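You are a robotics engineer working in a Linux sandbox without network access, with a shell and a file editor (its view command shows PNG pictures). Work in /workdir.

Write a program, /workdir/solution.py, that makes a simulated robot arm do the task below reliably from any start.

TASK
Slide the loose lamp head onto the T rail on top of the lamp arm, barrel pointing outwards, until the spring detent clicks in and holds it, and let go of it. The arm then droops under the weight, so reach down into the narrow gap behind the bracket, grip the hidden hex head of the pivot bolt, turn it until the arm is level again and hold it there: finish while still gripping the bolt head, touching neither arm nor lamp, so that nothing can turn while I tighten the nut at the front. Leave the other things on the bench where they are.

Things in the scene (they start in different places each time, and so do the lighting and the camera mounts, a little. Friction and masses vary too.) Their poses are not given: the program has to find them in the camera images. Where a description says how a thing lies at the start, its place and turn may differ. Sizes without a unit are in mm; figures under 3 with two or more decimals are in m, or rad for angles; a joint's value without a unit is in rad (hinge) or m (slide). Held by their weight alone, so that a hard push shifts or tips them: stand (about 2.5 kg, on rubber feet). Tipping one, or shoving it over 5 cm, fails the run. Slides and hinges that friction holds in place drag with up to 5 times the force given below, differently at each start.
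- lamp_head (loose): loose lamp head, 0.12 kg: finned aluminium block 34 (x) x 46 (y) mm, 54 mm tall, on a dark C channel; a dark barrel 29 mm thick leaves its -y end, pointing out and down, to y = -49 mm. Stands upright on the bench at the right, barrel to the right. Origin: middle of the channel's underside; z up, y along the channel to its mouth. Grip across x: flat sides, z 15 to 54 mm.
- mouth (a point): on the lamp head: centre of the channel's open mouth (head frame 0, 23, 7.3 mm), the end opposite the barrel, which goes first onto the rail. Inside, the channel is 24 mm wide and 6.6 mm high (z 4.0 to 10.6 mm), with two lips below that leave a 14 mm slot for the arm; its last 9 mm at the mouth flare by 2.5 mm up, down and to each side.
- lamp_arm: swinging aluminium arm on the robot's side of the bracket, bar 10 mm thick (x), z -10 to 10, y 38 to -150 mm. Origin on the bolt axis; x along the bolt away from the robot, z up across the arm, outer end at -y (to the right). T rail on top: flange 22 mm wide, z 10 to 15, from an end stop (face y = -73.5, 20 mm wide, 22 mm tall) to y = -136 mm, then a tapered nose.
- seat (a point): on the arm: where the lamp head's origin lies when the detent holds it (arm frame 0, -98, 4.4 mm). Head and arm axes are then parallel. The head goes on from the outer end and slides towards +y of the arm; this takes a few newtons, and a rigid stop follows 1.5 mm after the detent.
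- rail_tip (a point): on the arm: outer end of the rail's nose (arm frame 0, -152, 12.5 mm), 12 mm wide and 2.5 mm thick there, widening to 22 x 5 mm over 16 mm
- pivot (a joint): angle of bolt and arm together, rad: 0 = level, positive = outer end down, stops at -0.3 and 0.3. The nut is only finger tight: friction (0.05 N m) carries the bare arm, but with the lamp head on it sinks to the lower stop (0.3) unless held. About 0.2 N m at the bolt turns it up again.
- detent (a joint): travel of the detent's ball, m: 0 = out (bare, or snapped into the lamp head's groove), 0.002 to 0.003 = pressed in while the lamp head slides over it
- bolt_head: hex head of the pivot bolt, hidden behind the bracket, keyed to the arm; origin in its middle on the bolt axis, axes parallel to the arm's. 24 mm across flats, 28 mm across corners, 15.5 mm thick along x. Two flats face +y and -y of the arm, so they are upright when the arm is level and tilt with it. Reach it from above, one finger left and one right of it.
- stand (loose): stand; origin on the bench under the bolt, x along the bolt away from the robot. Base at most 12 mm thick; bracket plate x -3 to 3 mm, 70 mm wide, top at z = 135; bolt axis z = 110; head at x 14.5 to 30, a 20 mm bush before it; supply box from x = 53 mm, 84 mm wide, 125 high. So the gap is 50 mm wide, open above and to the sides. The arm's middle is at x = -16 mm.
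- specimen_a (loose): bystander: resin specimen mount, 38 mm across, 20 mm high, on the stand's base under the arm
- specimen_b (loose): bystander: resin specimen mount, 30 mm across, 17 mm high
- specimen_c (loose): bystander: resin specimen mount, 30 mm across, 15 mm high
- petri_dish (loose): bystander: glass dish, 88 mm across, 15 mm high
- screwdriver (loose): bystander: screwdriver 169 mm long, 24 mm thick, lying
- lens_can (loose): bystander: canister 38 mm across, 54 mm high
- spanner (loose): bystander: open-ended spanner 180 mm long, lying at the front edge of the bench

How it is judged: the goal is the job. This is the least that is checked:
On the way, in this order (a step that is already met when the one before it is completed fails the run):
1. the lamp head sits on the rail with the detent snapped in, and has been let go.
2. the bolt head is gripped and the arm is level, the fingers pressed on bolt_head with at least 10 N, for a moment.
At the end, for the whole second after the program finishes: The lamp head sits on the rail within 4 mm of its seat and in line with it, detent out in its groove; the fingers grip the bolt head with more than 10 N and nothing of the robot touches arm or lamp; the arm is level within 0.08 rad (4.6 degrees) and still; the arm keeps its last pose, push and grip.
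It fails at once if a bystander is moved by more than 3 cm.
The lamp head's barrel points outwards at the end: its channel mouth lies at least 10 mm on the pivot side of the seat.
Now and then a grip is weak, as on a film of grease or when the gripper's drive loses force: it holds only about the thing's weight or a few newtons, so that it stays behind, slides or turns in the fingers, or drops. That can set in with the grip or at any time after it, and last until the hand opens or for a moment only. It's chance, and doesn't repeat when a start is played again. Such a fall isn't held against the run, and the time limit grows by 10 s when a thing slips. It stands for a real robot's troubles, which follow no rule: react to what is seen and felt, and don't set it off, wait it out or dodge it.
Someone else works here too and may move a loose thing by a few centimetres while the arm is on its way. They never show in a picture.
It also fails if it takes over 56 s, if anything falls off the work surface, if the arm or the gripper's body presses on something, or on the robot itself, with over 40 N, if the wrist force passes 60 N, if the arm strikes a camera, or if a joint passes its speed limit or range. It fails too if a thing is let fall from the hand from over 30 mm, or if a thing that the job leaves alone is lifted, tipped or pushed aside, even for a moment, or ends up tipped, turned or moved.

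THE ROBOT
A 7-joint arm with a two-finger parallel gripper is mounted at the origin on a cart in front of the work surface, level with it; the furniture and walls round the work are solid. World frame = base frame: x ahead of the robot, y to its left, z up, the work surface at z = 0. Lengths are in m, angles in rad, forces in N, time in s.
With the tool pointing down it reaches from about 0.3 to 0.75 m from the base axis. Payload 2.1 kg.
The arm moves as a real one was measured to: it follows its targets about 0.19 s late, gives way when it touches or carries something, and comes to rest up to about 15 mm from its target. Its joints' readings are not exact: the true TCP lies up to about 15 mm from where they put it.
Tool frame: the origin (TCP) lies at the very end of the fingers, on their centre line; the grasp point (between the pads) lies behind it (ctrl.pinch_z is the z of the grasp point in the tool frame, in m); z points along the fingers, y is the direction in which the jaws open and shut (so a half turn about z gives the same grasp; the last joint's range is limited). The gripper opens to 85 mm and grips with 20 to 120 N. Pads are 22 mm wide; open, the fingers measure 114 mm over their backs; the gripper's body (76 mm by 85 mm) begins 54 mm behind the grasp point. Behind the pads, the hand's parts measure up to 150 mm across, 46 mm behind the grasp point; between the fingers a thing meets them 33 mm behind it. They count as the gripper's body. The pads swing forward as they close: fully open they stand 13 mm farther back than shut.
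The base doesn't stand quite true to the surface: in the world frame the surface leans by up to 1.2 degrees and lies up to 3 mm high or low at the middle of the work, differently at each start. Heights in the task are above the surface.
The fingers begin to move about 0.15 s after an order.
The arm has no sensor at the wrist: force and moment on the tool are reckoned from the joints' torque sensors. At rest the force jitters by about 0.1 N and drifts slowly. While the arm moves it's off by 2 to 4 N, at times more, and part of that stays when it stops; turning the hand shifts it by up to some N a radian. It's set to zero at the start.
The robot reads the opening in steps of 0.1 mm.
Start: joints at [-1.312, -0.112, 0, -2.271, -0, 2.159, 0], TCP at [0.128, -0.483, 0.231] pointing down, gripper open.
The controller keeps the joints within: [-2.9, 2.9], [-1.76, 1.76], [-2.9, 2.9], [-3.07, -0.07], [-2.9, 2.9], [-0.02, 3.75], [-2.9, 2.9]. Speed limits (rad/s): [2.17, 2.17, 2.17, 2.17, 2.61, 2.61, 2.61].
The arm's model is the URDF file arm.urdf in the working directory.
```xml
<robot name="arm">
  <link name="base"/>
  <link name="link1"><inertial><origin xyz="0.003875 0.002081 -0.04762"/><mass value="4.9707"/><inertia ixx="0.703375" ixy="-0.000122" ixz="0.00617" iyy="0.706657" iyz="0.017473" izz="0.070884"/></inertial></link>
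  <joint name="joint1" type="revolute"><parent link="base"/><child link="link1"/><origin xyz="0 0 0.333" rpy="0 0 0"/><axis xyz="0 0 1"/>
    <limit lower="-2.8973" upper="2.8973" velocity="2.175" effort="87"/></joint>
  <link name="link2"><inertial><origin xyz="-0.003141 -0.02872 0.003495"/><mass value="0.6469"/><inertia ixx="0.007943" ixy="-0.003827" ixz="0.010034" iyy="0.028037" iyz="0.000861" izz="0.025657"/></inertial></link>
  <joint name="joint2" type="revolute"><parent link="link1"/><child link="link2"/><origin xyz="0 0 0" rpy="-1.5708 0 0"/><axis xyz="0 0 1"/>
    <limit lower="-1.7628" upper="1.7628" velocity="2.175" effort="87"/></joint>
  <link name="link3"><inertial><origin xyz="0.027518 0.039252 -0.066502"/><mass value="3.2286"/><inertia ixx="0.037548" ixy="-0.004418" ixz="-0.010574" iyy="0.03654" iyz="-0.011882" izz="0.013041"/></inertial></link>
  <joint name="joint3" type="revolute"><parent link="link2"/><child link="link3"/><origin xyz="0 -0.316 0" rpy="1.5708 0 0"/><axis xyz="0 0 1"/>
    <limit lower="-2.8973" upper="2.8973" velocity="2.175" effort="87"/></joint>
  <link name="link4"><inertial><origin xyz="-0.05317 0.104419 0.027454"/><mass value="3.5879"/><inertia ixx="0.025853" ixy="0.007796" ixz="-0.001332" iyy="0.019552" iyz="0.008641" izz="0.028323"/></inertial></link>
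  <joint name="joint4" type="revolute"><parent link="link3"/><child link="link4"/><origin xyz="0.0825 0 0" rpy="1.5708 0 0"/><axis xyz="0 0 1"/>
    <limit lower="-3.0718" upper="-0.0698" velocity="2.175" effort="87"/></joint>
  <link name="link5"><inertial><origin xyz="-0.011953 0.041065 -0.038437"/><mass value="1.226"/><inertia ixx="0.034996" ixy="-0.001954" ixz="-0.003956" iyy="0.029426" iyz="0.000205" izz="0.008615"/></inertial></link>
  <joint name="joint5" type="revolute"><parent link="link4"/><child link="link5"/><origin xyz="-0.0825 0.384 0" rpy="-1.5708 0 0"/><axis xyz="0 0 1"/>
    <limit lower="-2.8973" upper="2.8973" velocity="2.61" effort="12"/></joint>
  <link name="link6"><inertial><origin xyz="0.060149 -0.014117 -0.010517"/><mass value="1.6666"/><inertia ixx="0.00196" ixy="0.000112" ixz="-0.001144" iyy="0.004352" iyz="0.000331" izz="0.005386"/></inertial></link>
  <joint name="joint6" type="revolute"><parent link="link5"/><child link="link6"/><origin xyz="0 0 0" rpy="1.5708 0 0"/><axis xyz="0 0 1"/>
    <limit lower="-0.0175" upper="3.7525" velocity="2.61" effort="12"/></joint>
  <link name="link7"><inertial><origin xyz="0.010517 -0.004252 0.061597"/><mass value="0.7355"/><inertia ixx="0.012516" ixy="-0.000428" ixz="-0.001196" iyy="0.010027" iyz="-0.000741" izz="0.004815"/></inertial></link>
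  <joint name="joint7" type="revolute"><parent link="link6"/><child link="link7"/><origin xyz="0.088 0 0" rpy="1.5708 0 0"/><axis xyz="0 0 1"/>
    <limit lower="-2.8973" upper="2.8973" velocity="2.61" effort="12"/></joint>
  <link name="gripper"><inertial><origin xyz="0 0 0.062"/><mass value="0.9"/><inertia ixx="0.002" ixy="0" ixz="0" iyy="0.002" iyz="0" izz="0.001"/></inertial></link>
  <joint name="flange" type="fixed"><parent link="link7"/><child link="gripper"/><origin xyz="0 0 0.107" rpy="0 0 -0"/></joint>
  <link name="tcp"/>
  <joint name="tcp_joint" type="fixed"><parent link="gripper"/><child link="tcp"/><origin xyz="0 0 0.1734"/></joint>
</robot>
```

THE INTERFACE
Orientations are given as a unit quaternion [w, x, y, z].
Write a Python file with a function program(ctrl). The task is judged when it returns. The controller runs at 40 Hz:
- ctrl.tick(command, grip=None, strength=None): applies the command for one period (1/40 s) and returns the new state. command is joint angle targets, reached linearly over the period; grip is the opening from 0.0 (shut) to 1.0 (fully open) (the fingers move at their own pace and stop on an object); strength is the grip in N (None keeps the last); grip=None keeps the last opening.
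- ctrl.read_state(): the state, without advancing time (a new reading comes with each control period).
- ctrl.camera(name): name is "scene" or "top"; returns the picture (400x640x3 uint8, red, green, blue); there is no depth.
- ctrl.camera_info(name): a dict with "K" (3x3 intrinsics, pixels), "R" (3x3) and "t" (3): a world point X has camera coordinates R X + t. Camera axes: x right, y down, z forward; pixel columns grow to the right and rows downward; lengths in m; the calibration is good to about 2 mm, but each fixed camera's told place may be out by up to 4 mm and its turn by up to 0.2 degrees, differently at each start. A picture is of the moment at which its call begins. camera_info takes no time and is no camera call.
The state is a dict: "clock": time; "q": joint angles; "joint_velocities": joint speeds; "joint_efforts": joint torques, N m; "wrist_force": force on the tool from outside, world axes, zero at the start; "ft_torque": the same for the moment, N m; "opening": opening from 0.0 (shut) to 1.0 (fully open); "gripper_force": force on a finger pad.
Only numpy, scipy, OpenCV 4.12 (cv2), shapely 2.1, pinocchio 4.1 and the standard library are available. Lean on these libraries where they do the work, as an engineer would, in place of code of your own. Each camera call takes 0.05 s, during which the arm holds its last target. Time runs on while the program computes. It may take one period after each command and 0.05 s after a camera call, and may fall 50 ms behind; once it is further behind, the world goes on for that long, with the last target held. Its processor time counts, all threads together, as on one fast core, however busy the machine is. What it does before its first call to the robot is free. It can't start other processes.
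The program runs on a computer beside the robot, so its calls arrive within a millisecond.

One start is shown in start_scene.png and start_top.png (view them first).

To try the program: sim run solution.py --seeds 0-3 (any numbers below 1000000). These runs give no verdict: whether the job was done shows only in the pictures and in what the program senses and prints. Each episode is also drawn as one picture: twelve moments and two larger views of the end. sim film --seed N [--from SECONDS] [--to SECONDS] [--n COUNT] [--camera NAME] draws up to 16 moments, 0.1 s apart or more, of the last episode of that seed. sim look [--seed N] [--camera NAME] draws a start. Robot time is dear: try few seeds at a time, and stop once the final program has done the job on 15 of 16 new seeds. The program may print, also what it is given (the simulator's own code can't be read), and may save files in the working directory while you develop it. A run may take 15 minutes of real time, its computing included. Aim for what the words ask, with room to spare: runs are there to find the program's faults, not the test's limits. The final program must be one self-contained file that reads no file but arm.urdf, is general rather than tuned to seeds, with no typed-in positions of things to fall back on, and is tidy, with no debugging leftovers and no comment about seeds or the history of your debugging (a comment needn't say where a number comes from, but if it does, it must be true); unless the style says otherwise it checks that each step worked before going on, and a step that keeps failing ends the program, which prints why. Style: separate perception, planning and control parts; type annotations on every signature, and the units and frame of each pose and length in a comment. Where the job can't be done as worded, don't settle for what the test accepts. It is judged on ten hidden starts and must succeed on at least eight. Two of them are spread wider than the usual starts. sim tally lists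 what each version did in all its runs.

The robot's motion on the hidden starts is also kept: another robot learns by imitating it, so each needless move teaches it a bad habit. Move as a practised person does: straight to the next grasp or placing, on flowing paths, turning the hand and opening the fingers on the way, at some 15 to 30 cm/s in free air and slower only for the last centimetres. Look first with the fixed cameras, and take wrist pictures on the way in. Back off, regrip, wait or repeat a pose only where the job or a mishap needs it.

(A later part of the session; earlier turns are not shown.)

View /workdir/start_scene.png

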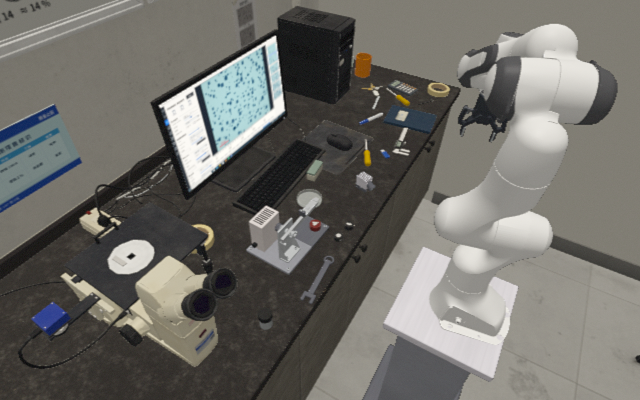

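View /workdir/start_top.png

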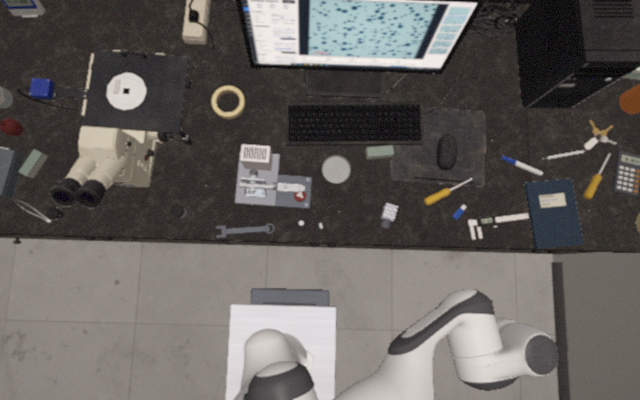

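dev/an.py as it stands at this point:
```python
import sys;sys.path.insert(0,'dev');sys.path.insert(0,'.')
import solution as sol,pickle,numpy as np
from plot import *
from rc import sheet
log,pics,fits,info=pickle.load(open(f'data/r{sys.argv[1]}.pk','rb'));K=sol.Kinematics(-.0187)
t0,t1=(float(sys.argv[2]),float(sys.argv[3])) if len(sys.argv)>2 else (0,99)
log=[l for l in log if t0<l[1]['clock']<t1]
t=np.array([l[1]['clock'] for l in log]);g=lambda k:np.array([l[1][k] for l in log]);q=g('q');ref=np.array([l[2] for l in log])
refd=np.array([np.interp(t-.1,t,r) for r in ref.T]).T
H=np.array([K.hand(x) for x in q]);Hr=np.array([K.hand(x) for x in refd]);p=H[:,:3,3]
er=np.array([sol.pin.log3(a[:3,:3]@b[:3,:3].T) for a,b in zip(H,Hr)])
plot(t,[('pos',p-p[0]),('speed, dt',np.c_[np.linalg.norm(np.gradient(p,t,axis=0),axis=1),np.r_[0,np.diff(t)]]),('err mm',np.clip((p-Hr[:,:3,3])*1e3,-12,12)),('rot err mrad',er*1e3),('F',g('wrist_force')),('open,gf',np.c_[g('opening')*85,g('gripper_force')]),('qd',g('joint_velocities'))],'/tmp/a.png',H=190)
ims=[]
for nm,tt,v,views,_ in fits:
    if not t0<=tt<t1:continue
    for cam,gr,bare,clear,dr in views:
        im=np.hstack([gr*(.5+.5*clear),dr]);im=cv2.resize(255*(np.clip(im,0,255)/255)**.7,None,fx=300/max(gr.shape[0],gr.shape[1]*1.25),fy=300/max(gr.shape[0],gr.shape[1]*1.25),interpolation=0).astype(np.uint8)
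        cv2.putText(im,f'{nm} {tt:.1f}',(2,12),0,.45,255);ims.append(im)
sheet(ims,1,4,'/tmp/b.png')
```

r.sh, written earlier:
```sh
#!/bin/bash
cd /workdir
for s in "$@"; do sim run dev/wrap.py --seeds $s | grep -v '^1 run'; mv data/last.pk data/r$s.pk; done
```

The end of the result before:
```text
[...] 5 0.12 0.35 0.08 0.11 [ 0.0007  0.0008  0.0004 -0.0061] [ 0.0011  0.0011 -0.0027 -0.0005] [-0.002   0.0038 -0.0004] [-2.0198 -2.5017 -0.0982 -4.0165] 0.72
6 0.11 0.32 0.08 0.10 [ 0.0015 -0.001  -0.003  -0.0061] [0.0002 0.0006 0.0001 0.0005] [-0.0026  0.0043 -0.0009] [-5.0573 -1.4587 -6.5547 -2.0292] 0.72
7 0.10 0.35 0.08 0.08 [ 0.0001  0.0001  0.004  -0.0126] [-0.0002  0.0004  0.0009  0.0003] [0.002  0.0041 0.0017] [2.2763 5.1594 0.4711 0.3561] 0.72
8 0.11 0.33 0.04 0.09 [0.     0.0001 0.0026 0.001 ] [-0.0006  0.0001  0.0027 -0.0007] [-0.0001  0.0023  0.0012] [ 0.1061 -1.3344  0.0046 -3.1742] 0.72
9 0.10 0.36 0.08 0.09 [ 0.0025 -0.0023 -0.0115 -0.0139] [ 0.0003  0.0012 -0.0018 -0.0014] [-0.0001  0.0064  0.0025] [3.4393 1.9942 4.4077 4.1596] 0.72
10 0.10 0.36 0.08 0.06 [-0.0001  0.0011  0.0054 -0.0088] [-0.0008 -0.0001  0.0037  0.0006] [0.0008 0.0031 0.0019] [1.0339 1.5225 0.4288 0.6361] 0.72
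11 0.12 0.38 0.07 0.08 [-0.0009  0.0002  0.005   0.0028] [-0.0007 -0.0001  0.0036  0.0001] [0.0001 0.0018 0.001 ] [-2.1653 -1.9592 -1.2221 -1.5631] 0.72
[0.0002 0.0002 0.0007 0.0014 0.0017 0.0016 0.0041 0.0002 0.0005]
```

```bash
cd /workdir; dev/r.sh 0; python dev/an.py 0 5 99
```

View /tmp/a.png

View /tmp/b.png

```text
seed 0: ran (15.92 s, 0.25 s of it while the program computed)
  peaks (forces smoothed over 0.04 s; joint_speed as a share of its limit): {'wrist_N': 15.04, 'joint_speed': 0.49}
  printed:
     0.10- 0.10 find_head         mis 0.07 px 946 [ 0.4814 -0.2676 -0.0016 -0.4079  0.0091  0.0034] d [ 0.0003  0.0006 -0.0016  0.1157  0.0091  0.0034]
     0.10- 0.10 find_head         mis 0.06 px 951 [ 0.4818 -0.2681 -0.0039 -0.4107  0.0091  0.0018] d [ 0.0006  0.0001 -0.0039  0.1129  0.0091  0.0018]
     0.10- 0.10 find_head         mis 0.06 px 952 [ 0.4819 -0.268  -0.0039 -0.4107  0.0093  0.0018] d [ 0.0007  0.0001 -0.0039  0.1129  0.0093  0.0018]
     0.30- 0.60 measure_stand     mis 0.08 px 8934 [ 0.5601  0.2015 -0.0002 -0.1486  0.0101 -0.0009 -0.0154  0.0094 -0.0002] d [-0.0004 -0.0005 -0.0002  0.0014  0.0101 -0.0009 -0.0154  0.0001 -0.002 ]
     0.60- 0.70 measure_stand     mis 0.08 px 8958 [ 0.5594  0.201   0.0021 -0.1475  0.0104 -0.001  -0.0128  0.0089  0.0014] d [-0.001  -0.001   0.0021  0.0025  0.0104 -0.001  -0.0128 -0.0004 -0.0004]
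     0.70- 0.90 measure_stand     mis 0.08 px 8967 [ 0.5592  0.2008  0.0029 -0.1478  0.01   -0.0009 -0.0132  0.0088  0.0019] d [-0.0012 -0.0012  0.0029  0.0022  0.01   -0.0009 -0.0132 -0.0005  0.0001]
     2.35- 2.42 track_loose_head  mis 0.08 px 924 [ 0.482  -0.2677 -0.4108] d [ 0.0001  0.0003 -0.0001]
     2.42- 2.52 track_fingers     mis 0.08 px 513 [ 0.0072  0.004  -0.0026] d [ 0.0072  0.004  -0.0026]
     5.50- 5.70 track_held_head   mis 0.11 px 851 [ 0.0047  0.0055 -0.0013 -0.0033  0.0396  0.7204] d [-0.0025  0.0015  0.0012  0.0001 -0.0001  0.0003]
     5.80- 5.95 track_held_head   mis 0.10 px 826 [ 0.0045  0.0053 -0.0014 -0.0034  0.0398  0.7127] d [-0.0002 -0.0002 -0.0001 -0.0001  0.0002 -0.0077]
     9.28- 9.28 track_held_head   mis 0.10 px 1530 [ 0.0027  0.0057 -0.0006 -0.0036  0.0399  0.7146  0.0015] d [-0.0019  0.0004  0.0009 -0.0003  0.0001  0.0019  0.0147]
    seat [-0.0002  0.0014  0.0021]
    11.05-11.12 track_lamp        mis 0.29 px 1263 [0.0667 0.001 ] d [0.0667 0.001 ]
    11.12-11.15 track_lamp        mis 0.17 px 1203 [ 0.2605 -0.0013] d [ 0.1105 -0.0013]
    11.15-11.18 track_lamp        mis 0.07 px 1184 [ 0.2889 -0.0017] d [-0.0111 -0.0017]
    11.18-11.22 track_lamp        mis 0.11 px 1066 [ 0.2908 -0.0017] d [ 0.0018 -0.    ]
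    11.22-11.28 track_fingers     mis 0.15 px 338 [0.0028 0.0064 0.0007] d [0.0002 0.0006 0.0013]
    14.20-14.20 track_lamp        mis 0.08 px 1129 [ 0.0104 -0.0009] d [ 0.0104 -0.0009]
    14.20-14.30 track_lamp        mis 0.10 px 1030 [ 0.0126 -0.0003] d [0.0023 0.0006]
seed 0 drawn, picture: /workdir/pics/film_15_0.png
```

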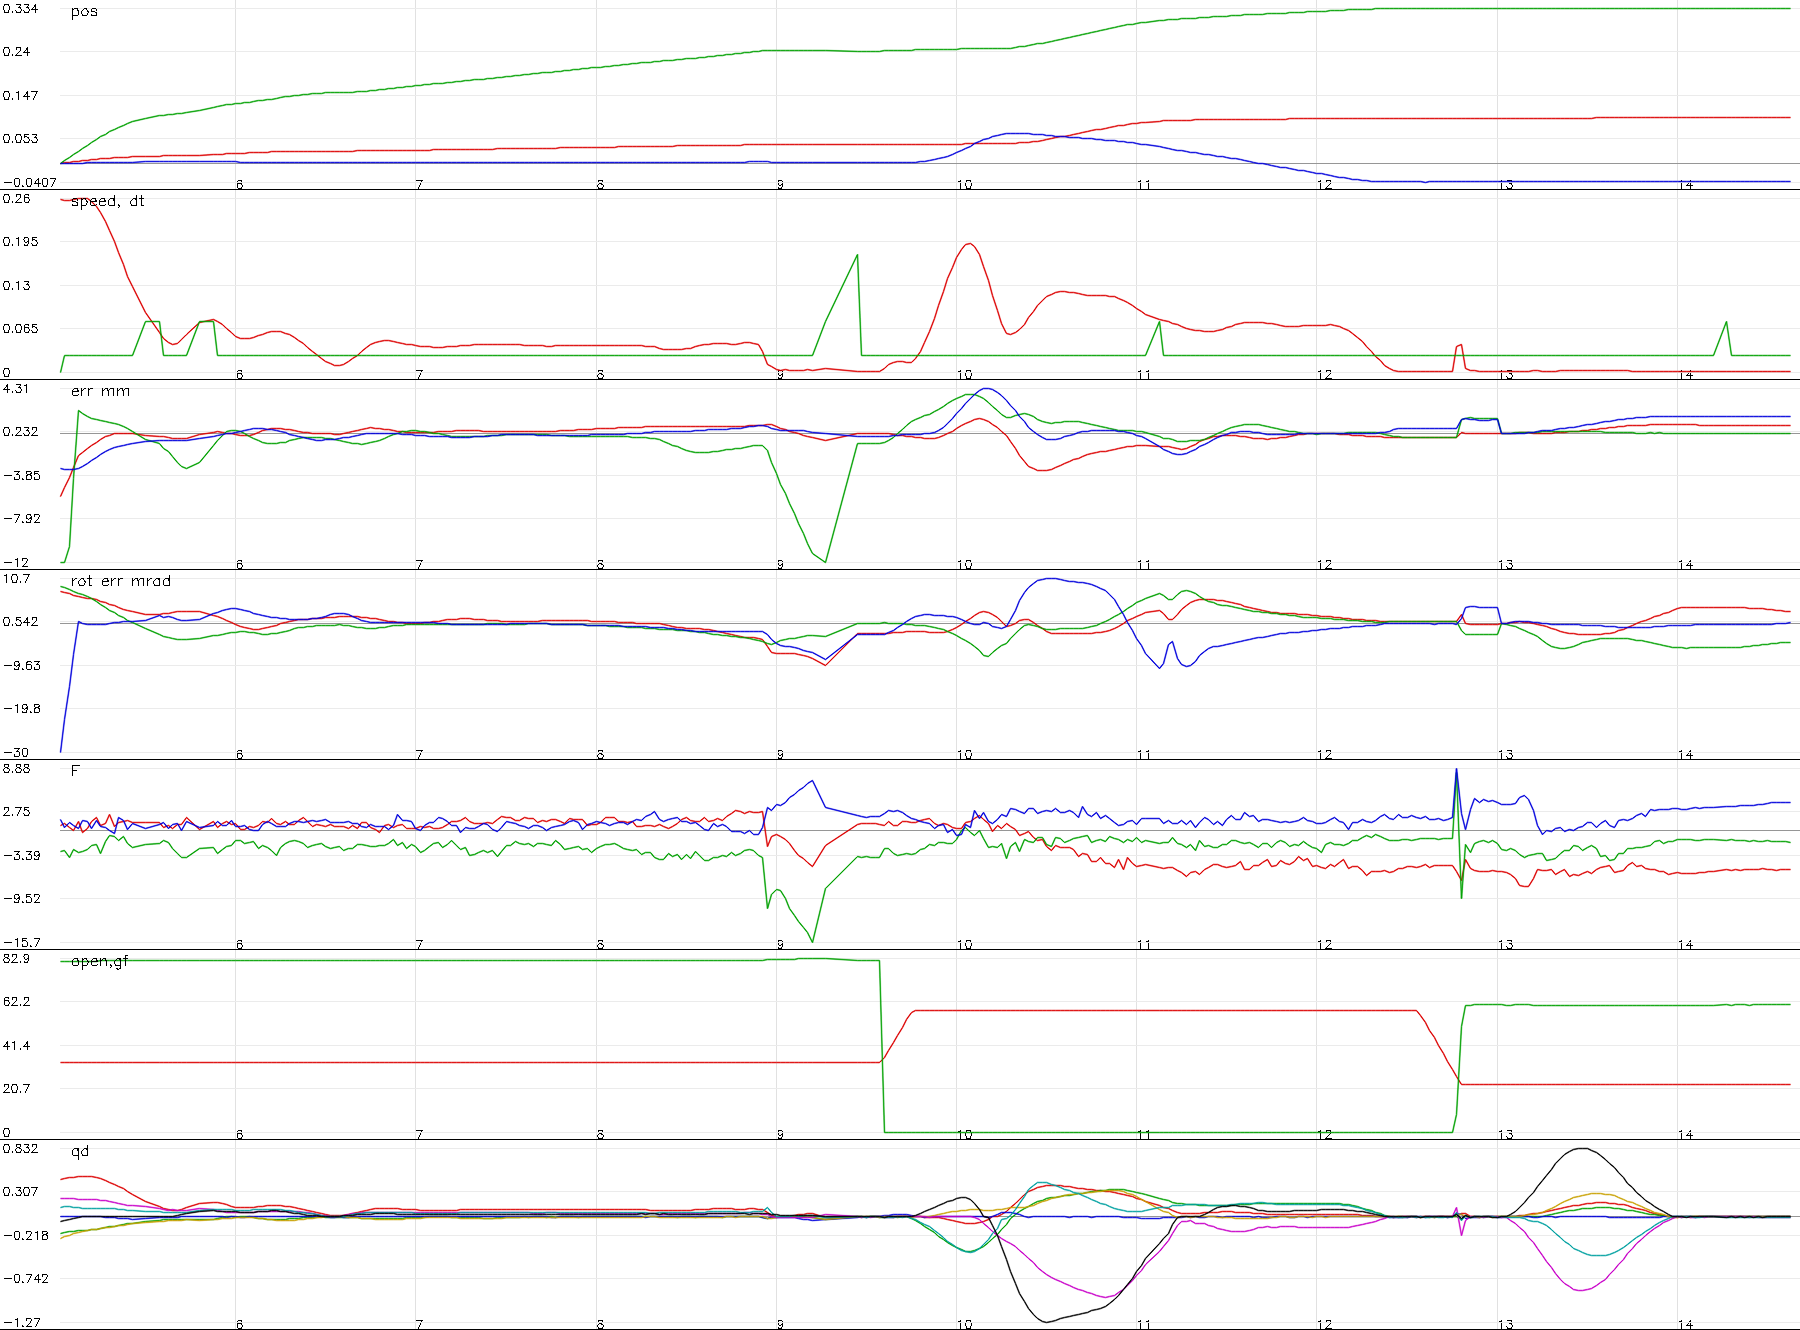

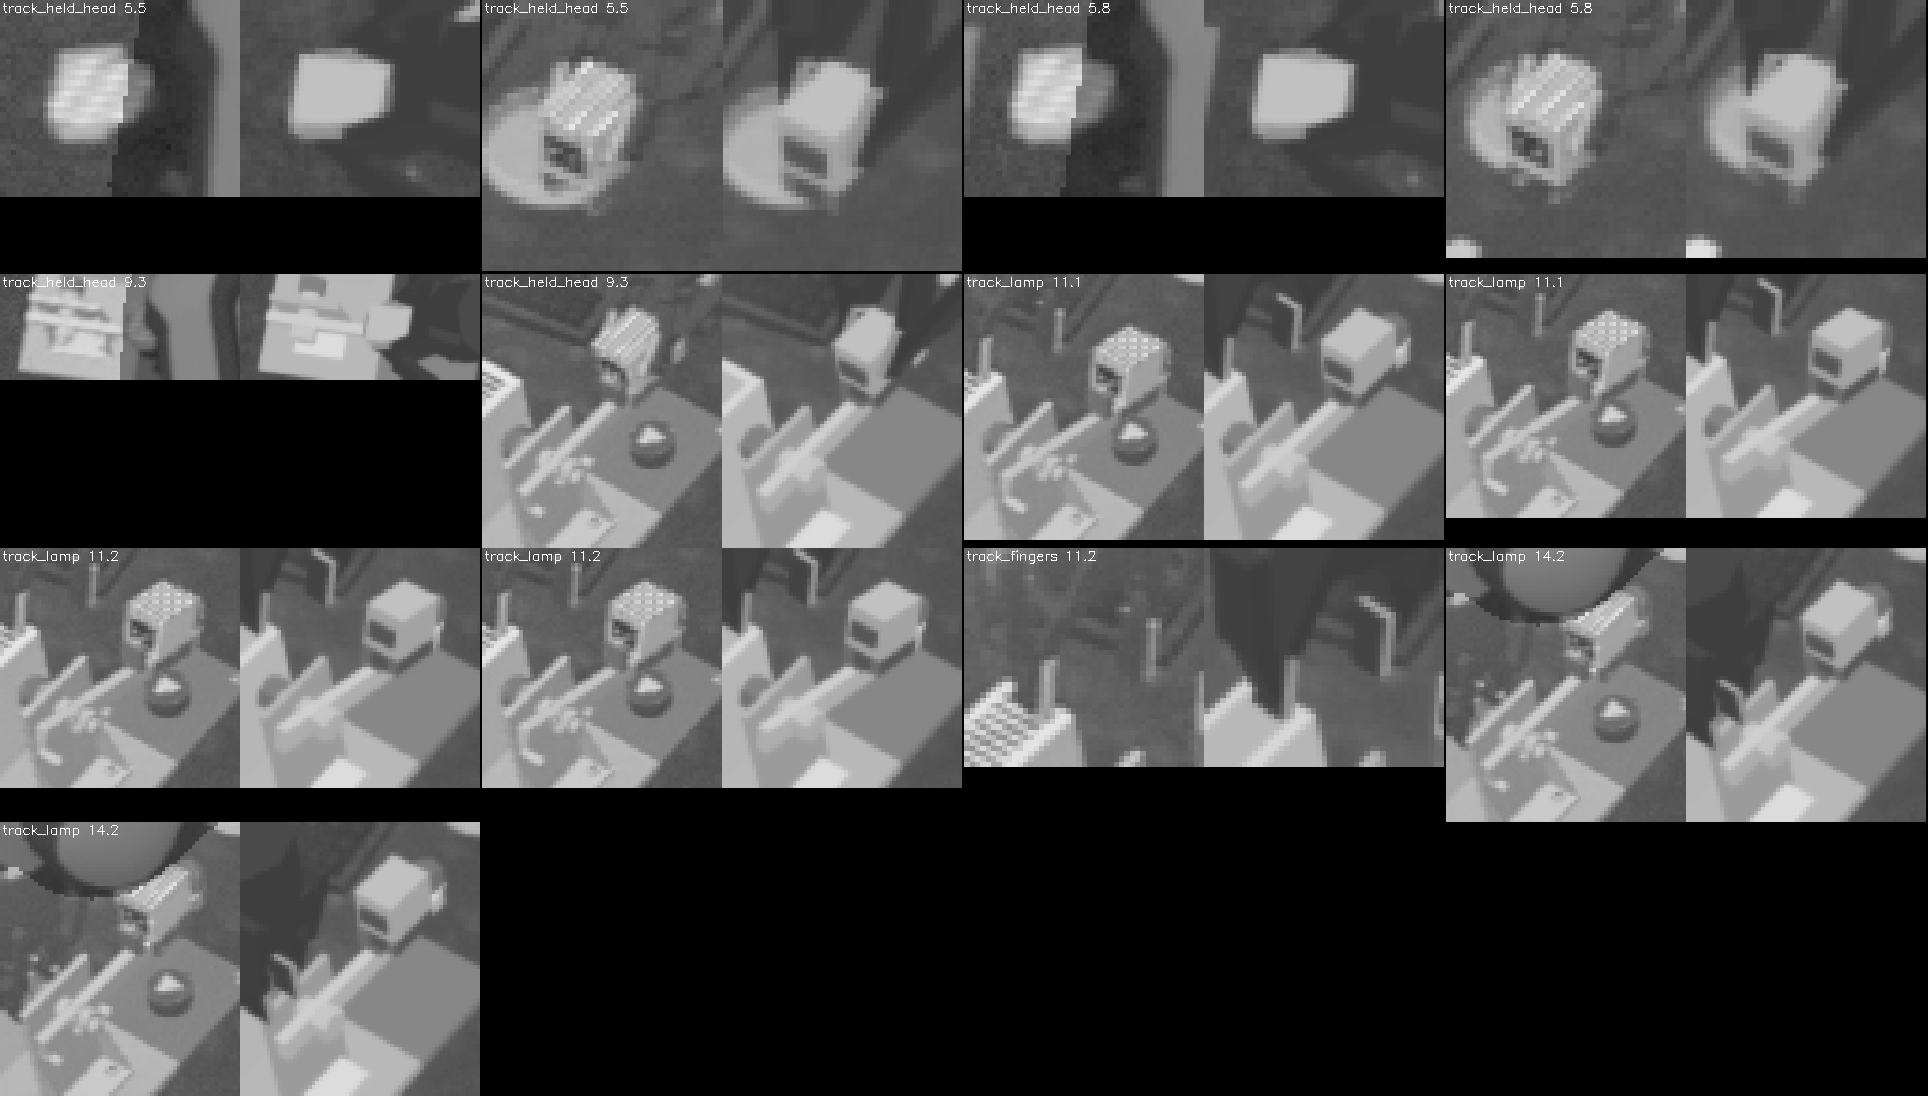

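```bash
cd /workdir; dev/r.sh 1 2 3 5 6 7 | grep -v -e find_head -e printed | awk '/measure_stand/{l=$0;next} {if(l)print l; l=""; print}' | cut -c1-200
```

```text
seed 1: ran (16.56 s, 0.21 s of it while the program computed)
  peaks (forces smoothed over 0.04 s; joint_speed as a share of its limit): {'wrist_N': 13.13, 'joint_speed': 0.53}
     0.77- 0.97 measure_stand     mis 0.10 px 8704 [ 0.5275  0.1948 -0.008   0.1348 -0.0013  0.0143 -0.0802 -0.0005 -0.0065] d [ 0.0016  0.0013 -0.008  -0.0152 -0.0013  0.0143 -0.0802  0.004  -0.0067]
     2.34- 2.42 track_loose_head  mis 0.06 px 422 [ 0.4998 -0.3897  2.0693] d [-0.0002  0.0002  0.0039]
     2.42- 2.52 track_fingers     mis 0.19 px 391 [ 0.0007  0.01   -0.0082] d [ 0.0007  0.01   -0.0082]
     6.07- 6.27 track_held_head   mis 0.12 px 699 [-0.0002  0.0111 -0.0057 -0.003   0.0412  0.699 ] d [-0.0009  0.0011  0.0024  0.0002  0.0022 -0.0208]
     6.37- 6.52 track_held_head   mis 0.12 px 725 [-0.0009  0.0124 -0.0043 -0.0029  0.0415  0.6948] d [-0.0008  0.0013  0.0014  0.0001  0.0003 -0.0042]
     9.89- 9.89 track_held_head   mis 0.10 px 1361 [-0.0032  0.0135 -0.005  -0.0031  0.0419  0.6849 -0.0312] d [-0.0023  0.0011 -0.0007 -0.0002  0.0004 -0.0099  0.0489]
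    seat [-0.0007  0.0035  0.0042]
    11.78-11.86 track_lamp        mis 0.30 px 1083 [0.1562 0.0019] d [0.1562 0.0019]
    11.86-11.86 track_lamp        mis 0.14 px 1029 [0.276  0.0012] d [0.126  0.0012]
    11.86-11.88 track_lamp        mis 0.08 px 1004 [0.2911 0.0013] d [-0.0089  0.0013]
    11.88-11.93 track_lamp        mis 0.13 px 896 [0.296  0.0011] d [ 0.005  -0.0003]
    11.93-11.98 track_fingers     mis 0.13 px 353 [-0.0024  0.0136 -0.0057] d [ 0.0008  0.0001 -0.0007]
    14.86-14.93 track_lamp        mis 0.06 px 637 [0.0273 0.0008] d [0.0273 0.0008]
    14.93-14.96 track_lamp        mis 0.09 px 562 [0.0175 0.0013] d [-0.0097  0.0005]
seed 1 drawn, picture: /workdir/pics/film_16_1.png
seed 2: ran (15.51 s, 0.23 s of it while the program computed)
  peaks (forces smoothed over 0.04 s; joint_speed as a share of its limit): {'wrist_N': 16.2, 'joint_speed': 0.58}; upsets: ['lamp_head was moved 19 mm at 1.8 s']
     0.59- 0.69 measure_stand     mis 0.09 px 8390 [ 0.5613  0.1286  0.0029 -0.1211  0.0172 -0.0075 -0.0096  0.0025  0.0078] d [ 0.0003 -0.0019  0.0029  0.0289  0.0172 -0.0075 -0.0096  0.0012 -0.0009]
     2.42- 2.49 track_loose_head  mis 0.37 px 898 [ 0.5257 -0.2899 -0.2168] d [ 0.006  -0.0034  0.0168]
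     2.49- 2.59 track_fingers     mis 0.13 px 499 [0.007  0.0056 0.0024] d [0.007  0.0056 0.0024]
     5.34- 5.54 track_held_head   mis 0.15 px 902 [ 0.0055  0.0058  0.002  -0.0031  0.0383  0.7216] d [-0.0015  0.0002 -0.0004  0.0002 -0.0014  0.0015]
     5.64- 5.79 track_held_head   mis 0.16 px 871 [ 0.0055  0.0061  0.0021 -0.0031  0.0378  0.7224] d [-0.      0.0003  0.0001  0.     -0.0005  0.0008]
     9.19- 9.19 track_held_head   mis 0.13 px 1558 [ 0.0046  0.0054  0.001  -0.003   0.038   0.7192 -0.0012] d [-0.0009 -0.0007 -0.0011  0.0001  0.0002 -0.0031  0.0085]
    seat [0.0006 0.0003 0.0002]
    11.01-11.08 track_lamp        mis 0.06 px 1173 [0.0011 0.0004] d [0.0011 0.0004]
    11.08-11.08 track_lamp        mis 0.13 px 1154 [0.0207 0.0006] d [-0.1293  0.0006]
    11.08-11.11 track_lamp        mis 0.29 px 1088 [0.1684 0.0016] d [-0.1316  0.0016]
    11.11-11.16 track_lamp        mis 0.10 px 1054 [0.0022 0.0014] d [0.0011 0.001 ]
    11.16-11.21 track_fingers     mis 0.16 px 323 [0.0046 0.0066 0.0005] d [-0.      0.0012 -0.0005]
    13.78-13.78 track_lamp        mis 0.10 px 1053 [-0.0049  0.0004] d [-0.0049  0.0004]
    13.78-13.88 track_lamp        mis 0.13 px 968 [0.0052 0.0016] d [0.0101 0.0012]
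seed 2 drawn, picture: /workdir/pics/film_17_2.png
seed 3: ran (15.95 s, 0.23 s of it while the program computed)
  peaks (forces smoothed over 0.04 s; joint_speed as a share of its limit): {'wrist_N': 13.91, 'joint_speed': 0.5}; upsets: ['lamp_head was moved 25 mm at 1.3 s']
     0.58- 0.78 measure_stand     mis 0.08 px 8331 [ 0.4966  0.1296 -0.0025  0.0266  0.0041 -0.0218 -0.0354 -0.0033 -0.0005] d [ 0.0034  0.0017 -0.0025 -0.0234  0.0041 -0.0218 -0.0354  0.0005 -0.0007]
     2.33- 2.41 track_loose_head  mis 0.47 px 874 [ 0.5022 -0.3058 -0.0855] d [-0.0019  0.003  -0.041 ]
     2.41- 2.48 track_fingers     mis 0.09 px 488 [0.0051 0.0011 0.0022] d [0.0051 0.0011 0.0022]
     5.36- 5.56 track_held_head   mis 0.23 px 984 [ 0.0019  0.0078  0.0002 -0.0147  0.0392  0.7457] d [-0.0032  0.0066 -0.002  -0.0116 -0.0001  0.0259]
     5.66- 5.81 track_held_head   mis 0.14 px 926 [ 0.0019  0.007  -0.0002 -0.0174  0.0403  0.7479] d [-0.     -0.0007 -0.0004 -0.0027  0.0011  0.0022]
     9.21- 9.21 track_held_head   mis 0.13 px 1612 [ 0.0005  0.006  -0.0018 -0.0183  0.0408  0.7388  0.0313] d [-0.0015 -0.001  -0.0017 -0.0009  0.0005 -0.0091  0.0667]
    seat [-0.0011  0.0025  0.0044]
    11.10-11.18 track_lamp        mis 0.26 px 1064 [0.1503 0.0025] d [0.1503 0.0025]
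    11.18-11.20 track_lamp        mis 0.17 px 1012 [0.2726 0.0006] d [0.1226 0.0006]
    11.20-11.22 track_lamp        mis 0.10 px 979 [0.305 0.   ] d [0.005 0.   ]
    11.22-11.25 track_lamp        mis 0.14 px 882 [ 0.3094 -0.001 ] d [ 0.0044 -0.0011]
    11.25-11.30 track_fingers     mis 0.12 px 344 [ 0.      0.0057 -0.0007] d [-0.0004 -0.0003  0.0011]
    14.25-14.25 track_lamp        mis 0.06 px 666 [ 0.0237 -0.0015] d [ 0.0237 -0.0015]
    14.25-14.35 track_lamp        mis 0.09 px 589 [ 0.0208 -0.001 ] d [-0.003   0.0006]
seed 3 drawn, picture: /workdir/pics/film_18_3.png
seed 5: ran (15.95 s, 0.23 s of it while the program computed)
  peaks (forces smoothed over 0.04 s; joint_speed as a share of its limit): {'wrist_N': 12.0, 'joint_speed': 0.54}
     0.58- 0.71 measure_stand     mis 0.11 px 8531 [ 0.5683  0.1966 -0.0022 -0.0647  0.0135  0.0006  0.0372 -0.     -0.0044] d [-0.0011  0.0011 -0.0022  0.0353  0.0135  0.0006  0.0372  0.0024 -0.0022]
     2.31- 2.38 track_loose_head  mis 0.09 px 769 [ 0.4842 -0.2836  0.6077] d [-0.0002  0.0006 -0.0019]
     2.38- 2.48 track_fingers     mis 0.11 px 394 [0.0048 0.0068 0.001 ] d [0.0048 0.0068 0.001 ]
     5.51- 5.71 track_held_head   mis 0.12 px 877 [ 0.0024  0.0048 -0.0014 -0.0005  0.0411  0.7324] d [-0.0024 -0.002  -0.0024  0.0023  0.0019  0.0115]
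     5.81- 5.96 track_held_head   mis 0.12 px 885 [ 0.0025  0.0044 -0.0012 -0.0002  0.0418  0.7336] d [ 0.0001 -0.0003  0.0003  0.0003  0.0008  0.0013]
     9.36- 9.36 track_held_head   mis 0.17 px 1611 [ 0.0019  0.0049 -0.0037 -0.0002  0.0422  0.7303  0.0782] d [-0.0007  0.0004 -0.0026  0.      0.0003 -0.0033  0.041 ]
    seat [0.0008 0.0061 0.0006]
    11.12-11.20 track_lamp        mis 0.37 px 1168 [0.0803 0.0028] d [0.0803 0.0028]
    11.20-11.22 track_lamp        mis 0.28 px 1123 [0.268  0.0025] d [0.118  0.0025]
    11.22-11.22 track_lamp        mis 0.11 px 1079 [0.3125 0.0036] d [0.0125 0.0036]
    11.22-11.28 track_lamp        mis 0.16 px 977 [0.3103 0.005 ] d [-0.0022  0.0014]
    11.28-11.32 track_fingers     mis 0.19 px 341 [ 0.0014  0.0064 -0.0036] d [-0.0005  0.0015  0.0001]
    14.25-14.32 track_lamp        mis 0.14 px 903 [0.0168 0.002 ] d [0.0168 0.002 ]
    14.32-14.35 track_lamp        mis 0.19 px 809 [-0.0004  0.0041] d [-0.0172  0.0021]
seed 5 drawn, picture: /workdir/pics/film_19_5.png
seed 6: ran (21.3 s, 0.23 s of it while the program computed)
  peaks (forces smoothed over 0.04 s; joint_speed as a share of its limit): {'wrist_N': 14.88, 'joint_speed': 0.56}
     0.68- 0.86 measure_stand     mis 0.10 px 8580 [ 0.5256  0.2073  0.0001 -0.0351  0.0039  0.0094  0.0653 -0.0065 -0.0021] d [-0.002  -0.0013  0.0001  0.0149  0.0039  0.0094  0.0653 -0.0012 -0.0012]
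     4.91- 4.98 track_loose_head  mis 0.20 px 415 [ 0.491  -0.312  -2.6424] d [-0.0005  0.     -0.008 ]
     4.98- 5.06 track_fingers     mis 0.14 px 135 [-0.0011  0.0071  0.0043] d [-0.0011  0.0071  0.0043]
    10.88-11.08 track_held_head   mis 0.12 px 894 [ 0.0005  0.005   0.0043 -0.0032  0.0333  0.699 ] d [ 0.0016 -0.0021  0.     -0.0002 -0.0054 -0.0208]
    11.18-11.33 track_held_head   mis 0.12 px 916 [ 0.0002  0.0051  0.0036 -0.0034  0.0323  0.689 ] d [-0.0003  0.0001 -0.0007 -0.0002 -0.001  -0.0101]
    14.71-14.71 track_held_head   mis 0.12 px 1519 [-0.002   0.0042  0.002  -0.0035  0.032   0.691   0.1038] d [-0.0022 -0.0009 -0.0016 -0.0001 -0.0004  0.002   0.0385]
    seat [-0.0014  0.0007  0.0027]
    16.48-16.48 track_lamp        mis 0.29 px 1153 [0.1228 0.0015] d [0.1228 0.0015]
    16.48-16.55 track_lamp        mis 0.17 px 1109 [ 0.2668 -0.0014] d [ 0.1168 -0.0014]
    16.55-16.57 track_lamp        mis 0.08 px 1076 [ 0.2824 -0.0015] d [-0.0176 -0.0015]
    16.57-16.62 track_lamp        mis 0.12 px 970 [ 0.2899 -0.0022] d [ 0.0075 -0.0006]
    16.62-16.68 track_fingers     mis 0.15 px 351 [-0.002   0.0058 -0.0006] d [-0.      0.0016 -0.0026]
    19.60-19.68 track_lamp        mis 0.08 px 750 [ 0.0185 -0.001 ] d [ 0.0185 -0.001 ]
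    19.68-19.70 track_lamp        mis 0.10 px 662 [0.0191 0.0007] d [0.0006 0.0017]
seed 6 drawn, picture: /workdir/pics/film_20_6.png
seed 7: ran (18.94 s, 0.22 s of it while the program computed)
  peaks (forces smoothed over 0.04 s; joint_speed as a share of its limit): {'wrist_N': 15.18, 'joint_speed': 0.57}
     0.67- 0.84 measure_stand     mis 0.08 px 8922 [ 0.5427  0.1846  0.0029 -0.0777  0.0179 -0.0121 -0.024   0.0009 -0.0009] d [-0.0019 -0.      0.0029  0.0223  0.0179 -0.0121 -0.024  -0.0016 -0.0063]
     3.62- 3.69 track_loose_head  mis 0.18 px 511 [ 0.547  -0.2327 -2.7109] d [ 0.0003  0.0008 -0.0058]
     3.69- 3.77 track_fingers     mis 0.11 px 161 [-0.0043  0.008   0.0032] d [-0.0043  0.008   0.0032]
     8.52- 8.72 track_held_head   mis 0.11 px 780 [-0.0002  0.0055  0.0033 -0.0028  0.0351  0.7134] d [ 0.0041 -0.0025  0.0001  0.0004 -0.0034 -0.006 ]
     8.82- 8.97 track_held_head   mis 0.11 px 832 [ 0.      0.0048  0.0026 -0.0033  0.0345  0.7121] d [ 0.0002 -0.0006 -0.0007 -0.0005 -0.0006 -0.0013]
    12.29-12.29 track_held_head   mis 0.12 px 1502 [-0.0022  0.005  -0.0009 -0.0036  0.0346  0.7086  0.0492] d [-0.0023  0.0002 -0.0036 -0.0003  0.0001 -0.0035  0.0732]
    seat [-0.0009  0.0003  0.0036]
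    14.09-14.17 track_lamp        mis 0.32 px 1195 [0.0953 0.0014] d [0.0953 0.0014]
    14.17-14.19 track_lamp        mis 0.23 px 1157 [ 0.2548 -0.0017] d [ 0.1048 -0.0017]
    14.19-14.22 track_lamp        mis 0.08 px 1119 [ 0.3018 -0.0017] d [ 0.0018 -0.0017]
    14.22-14.24 track_lamp        mis 0.11 px 1008 [ 0.3023 -0.0021] d [ 0.0005 -0.0004]
    14.24-14.29 track_fingers     mis 0.13 px 341 [-0.0024  0.0069 -0.0018] d [-0.0002  0.0019 -0.0009]
    17.24-17.24 track_lamp        mis 0.08 px 960 [ 0.0085 -0.0019] d [ 0.0085 -0.0019]
    17.24-17.34 track_lamp        mis 0.09 px 870 [ 0.011  -0.0007] d [0.0025 0.0012]
seed 7 drawn, picture: /workdir/pics/film_21_7.png
```

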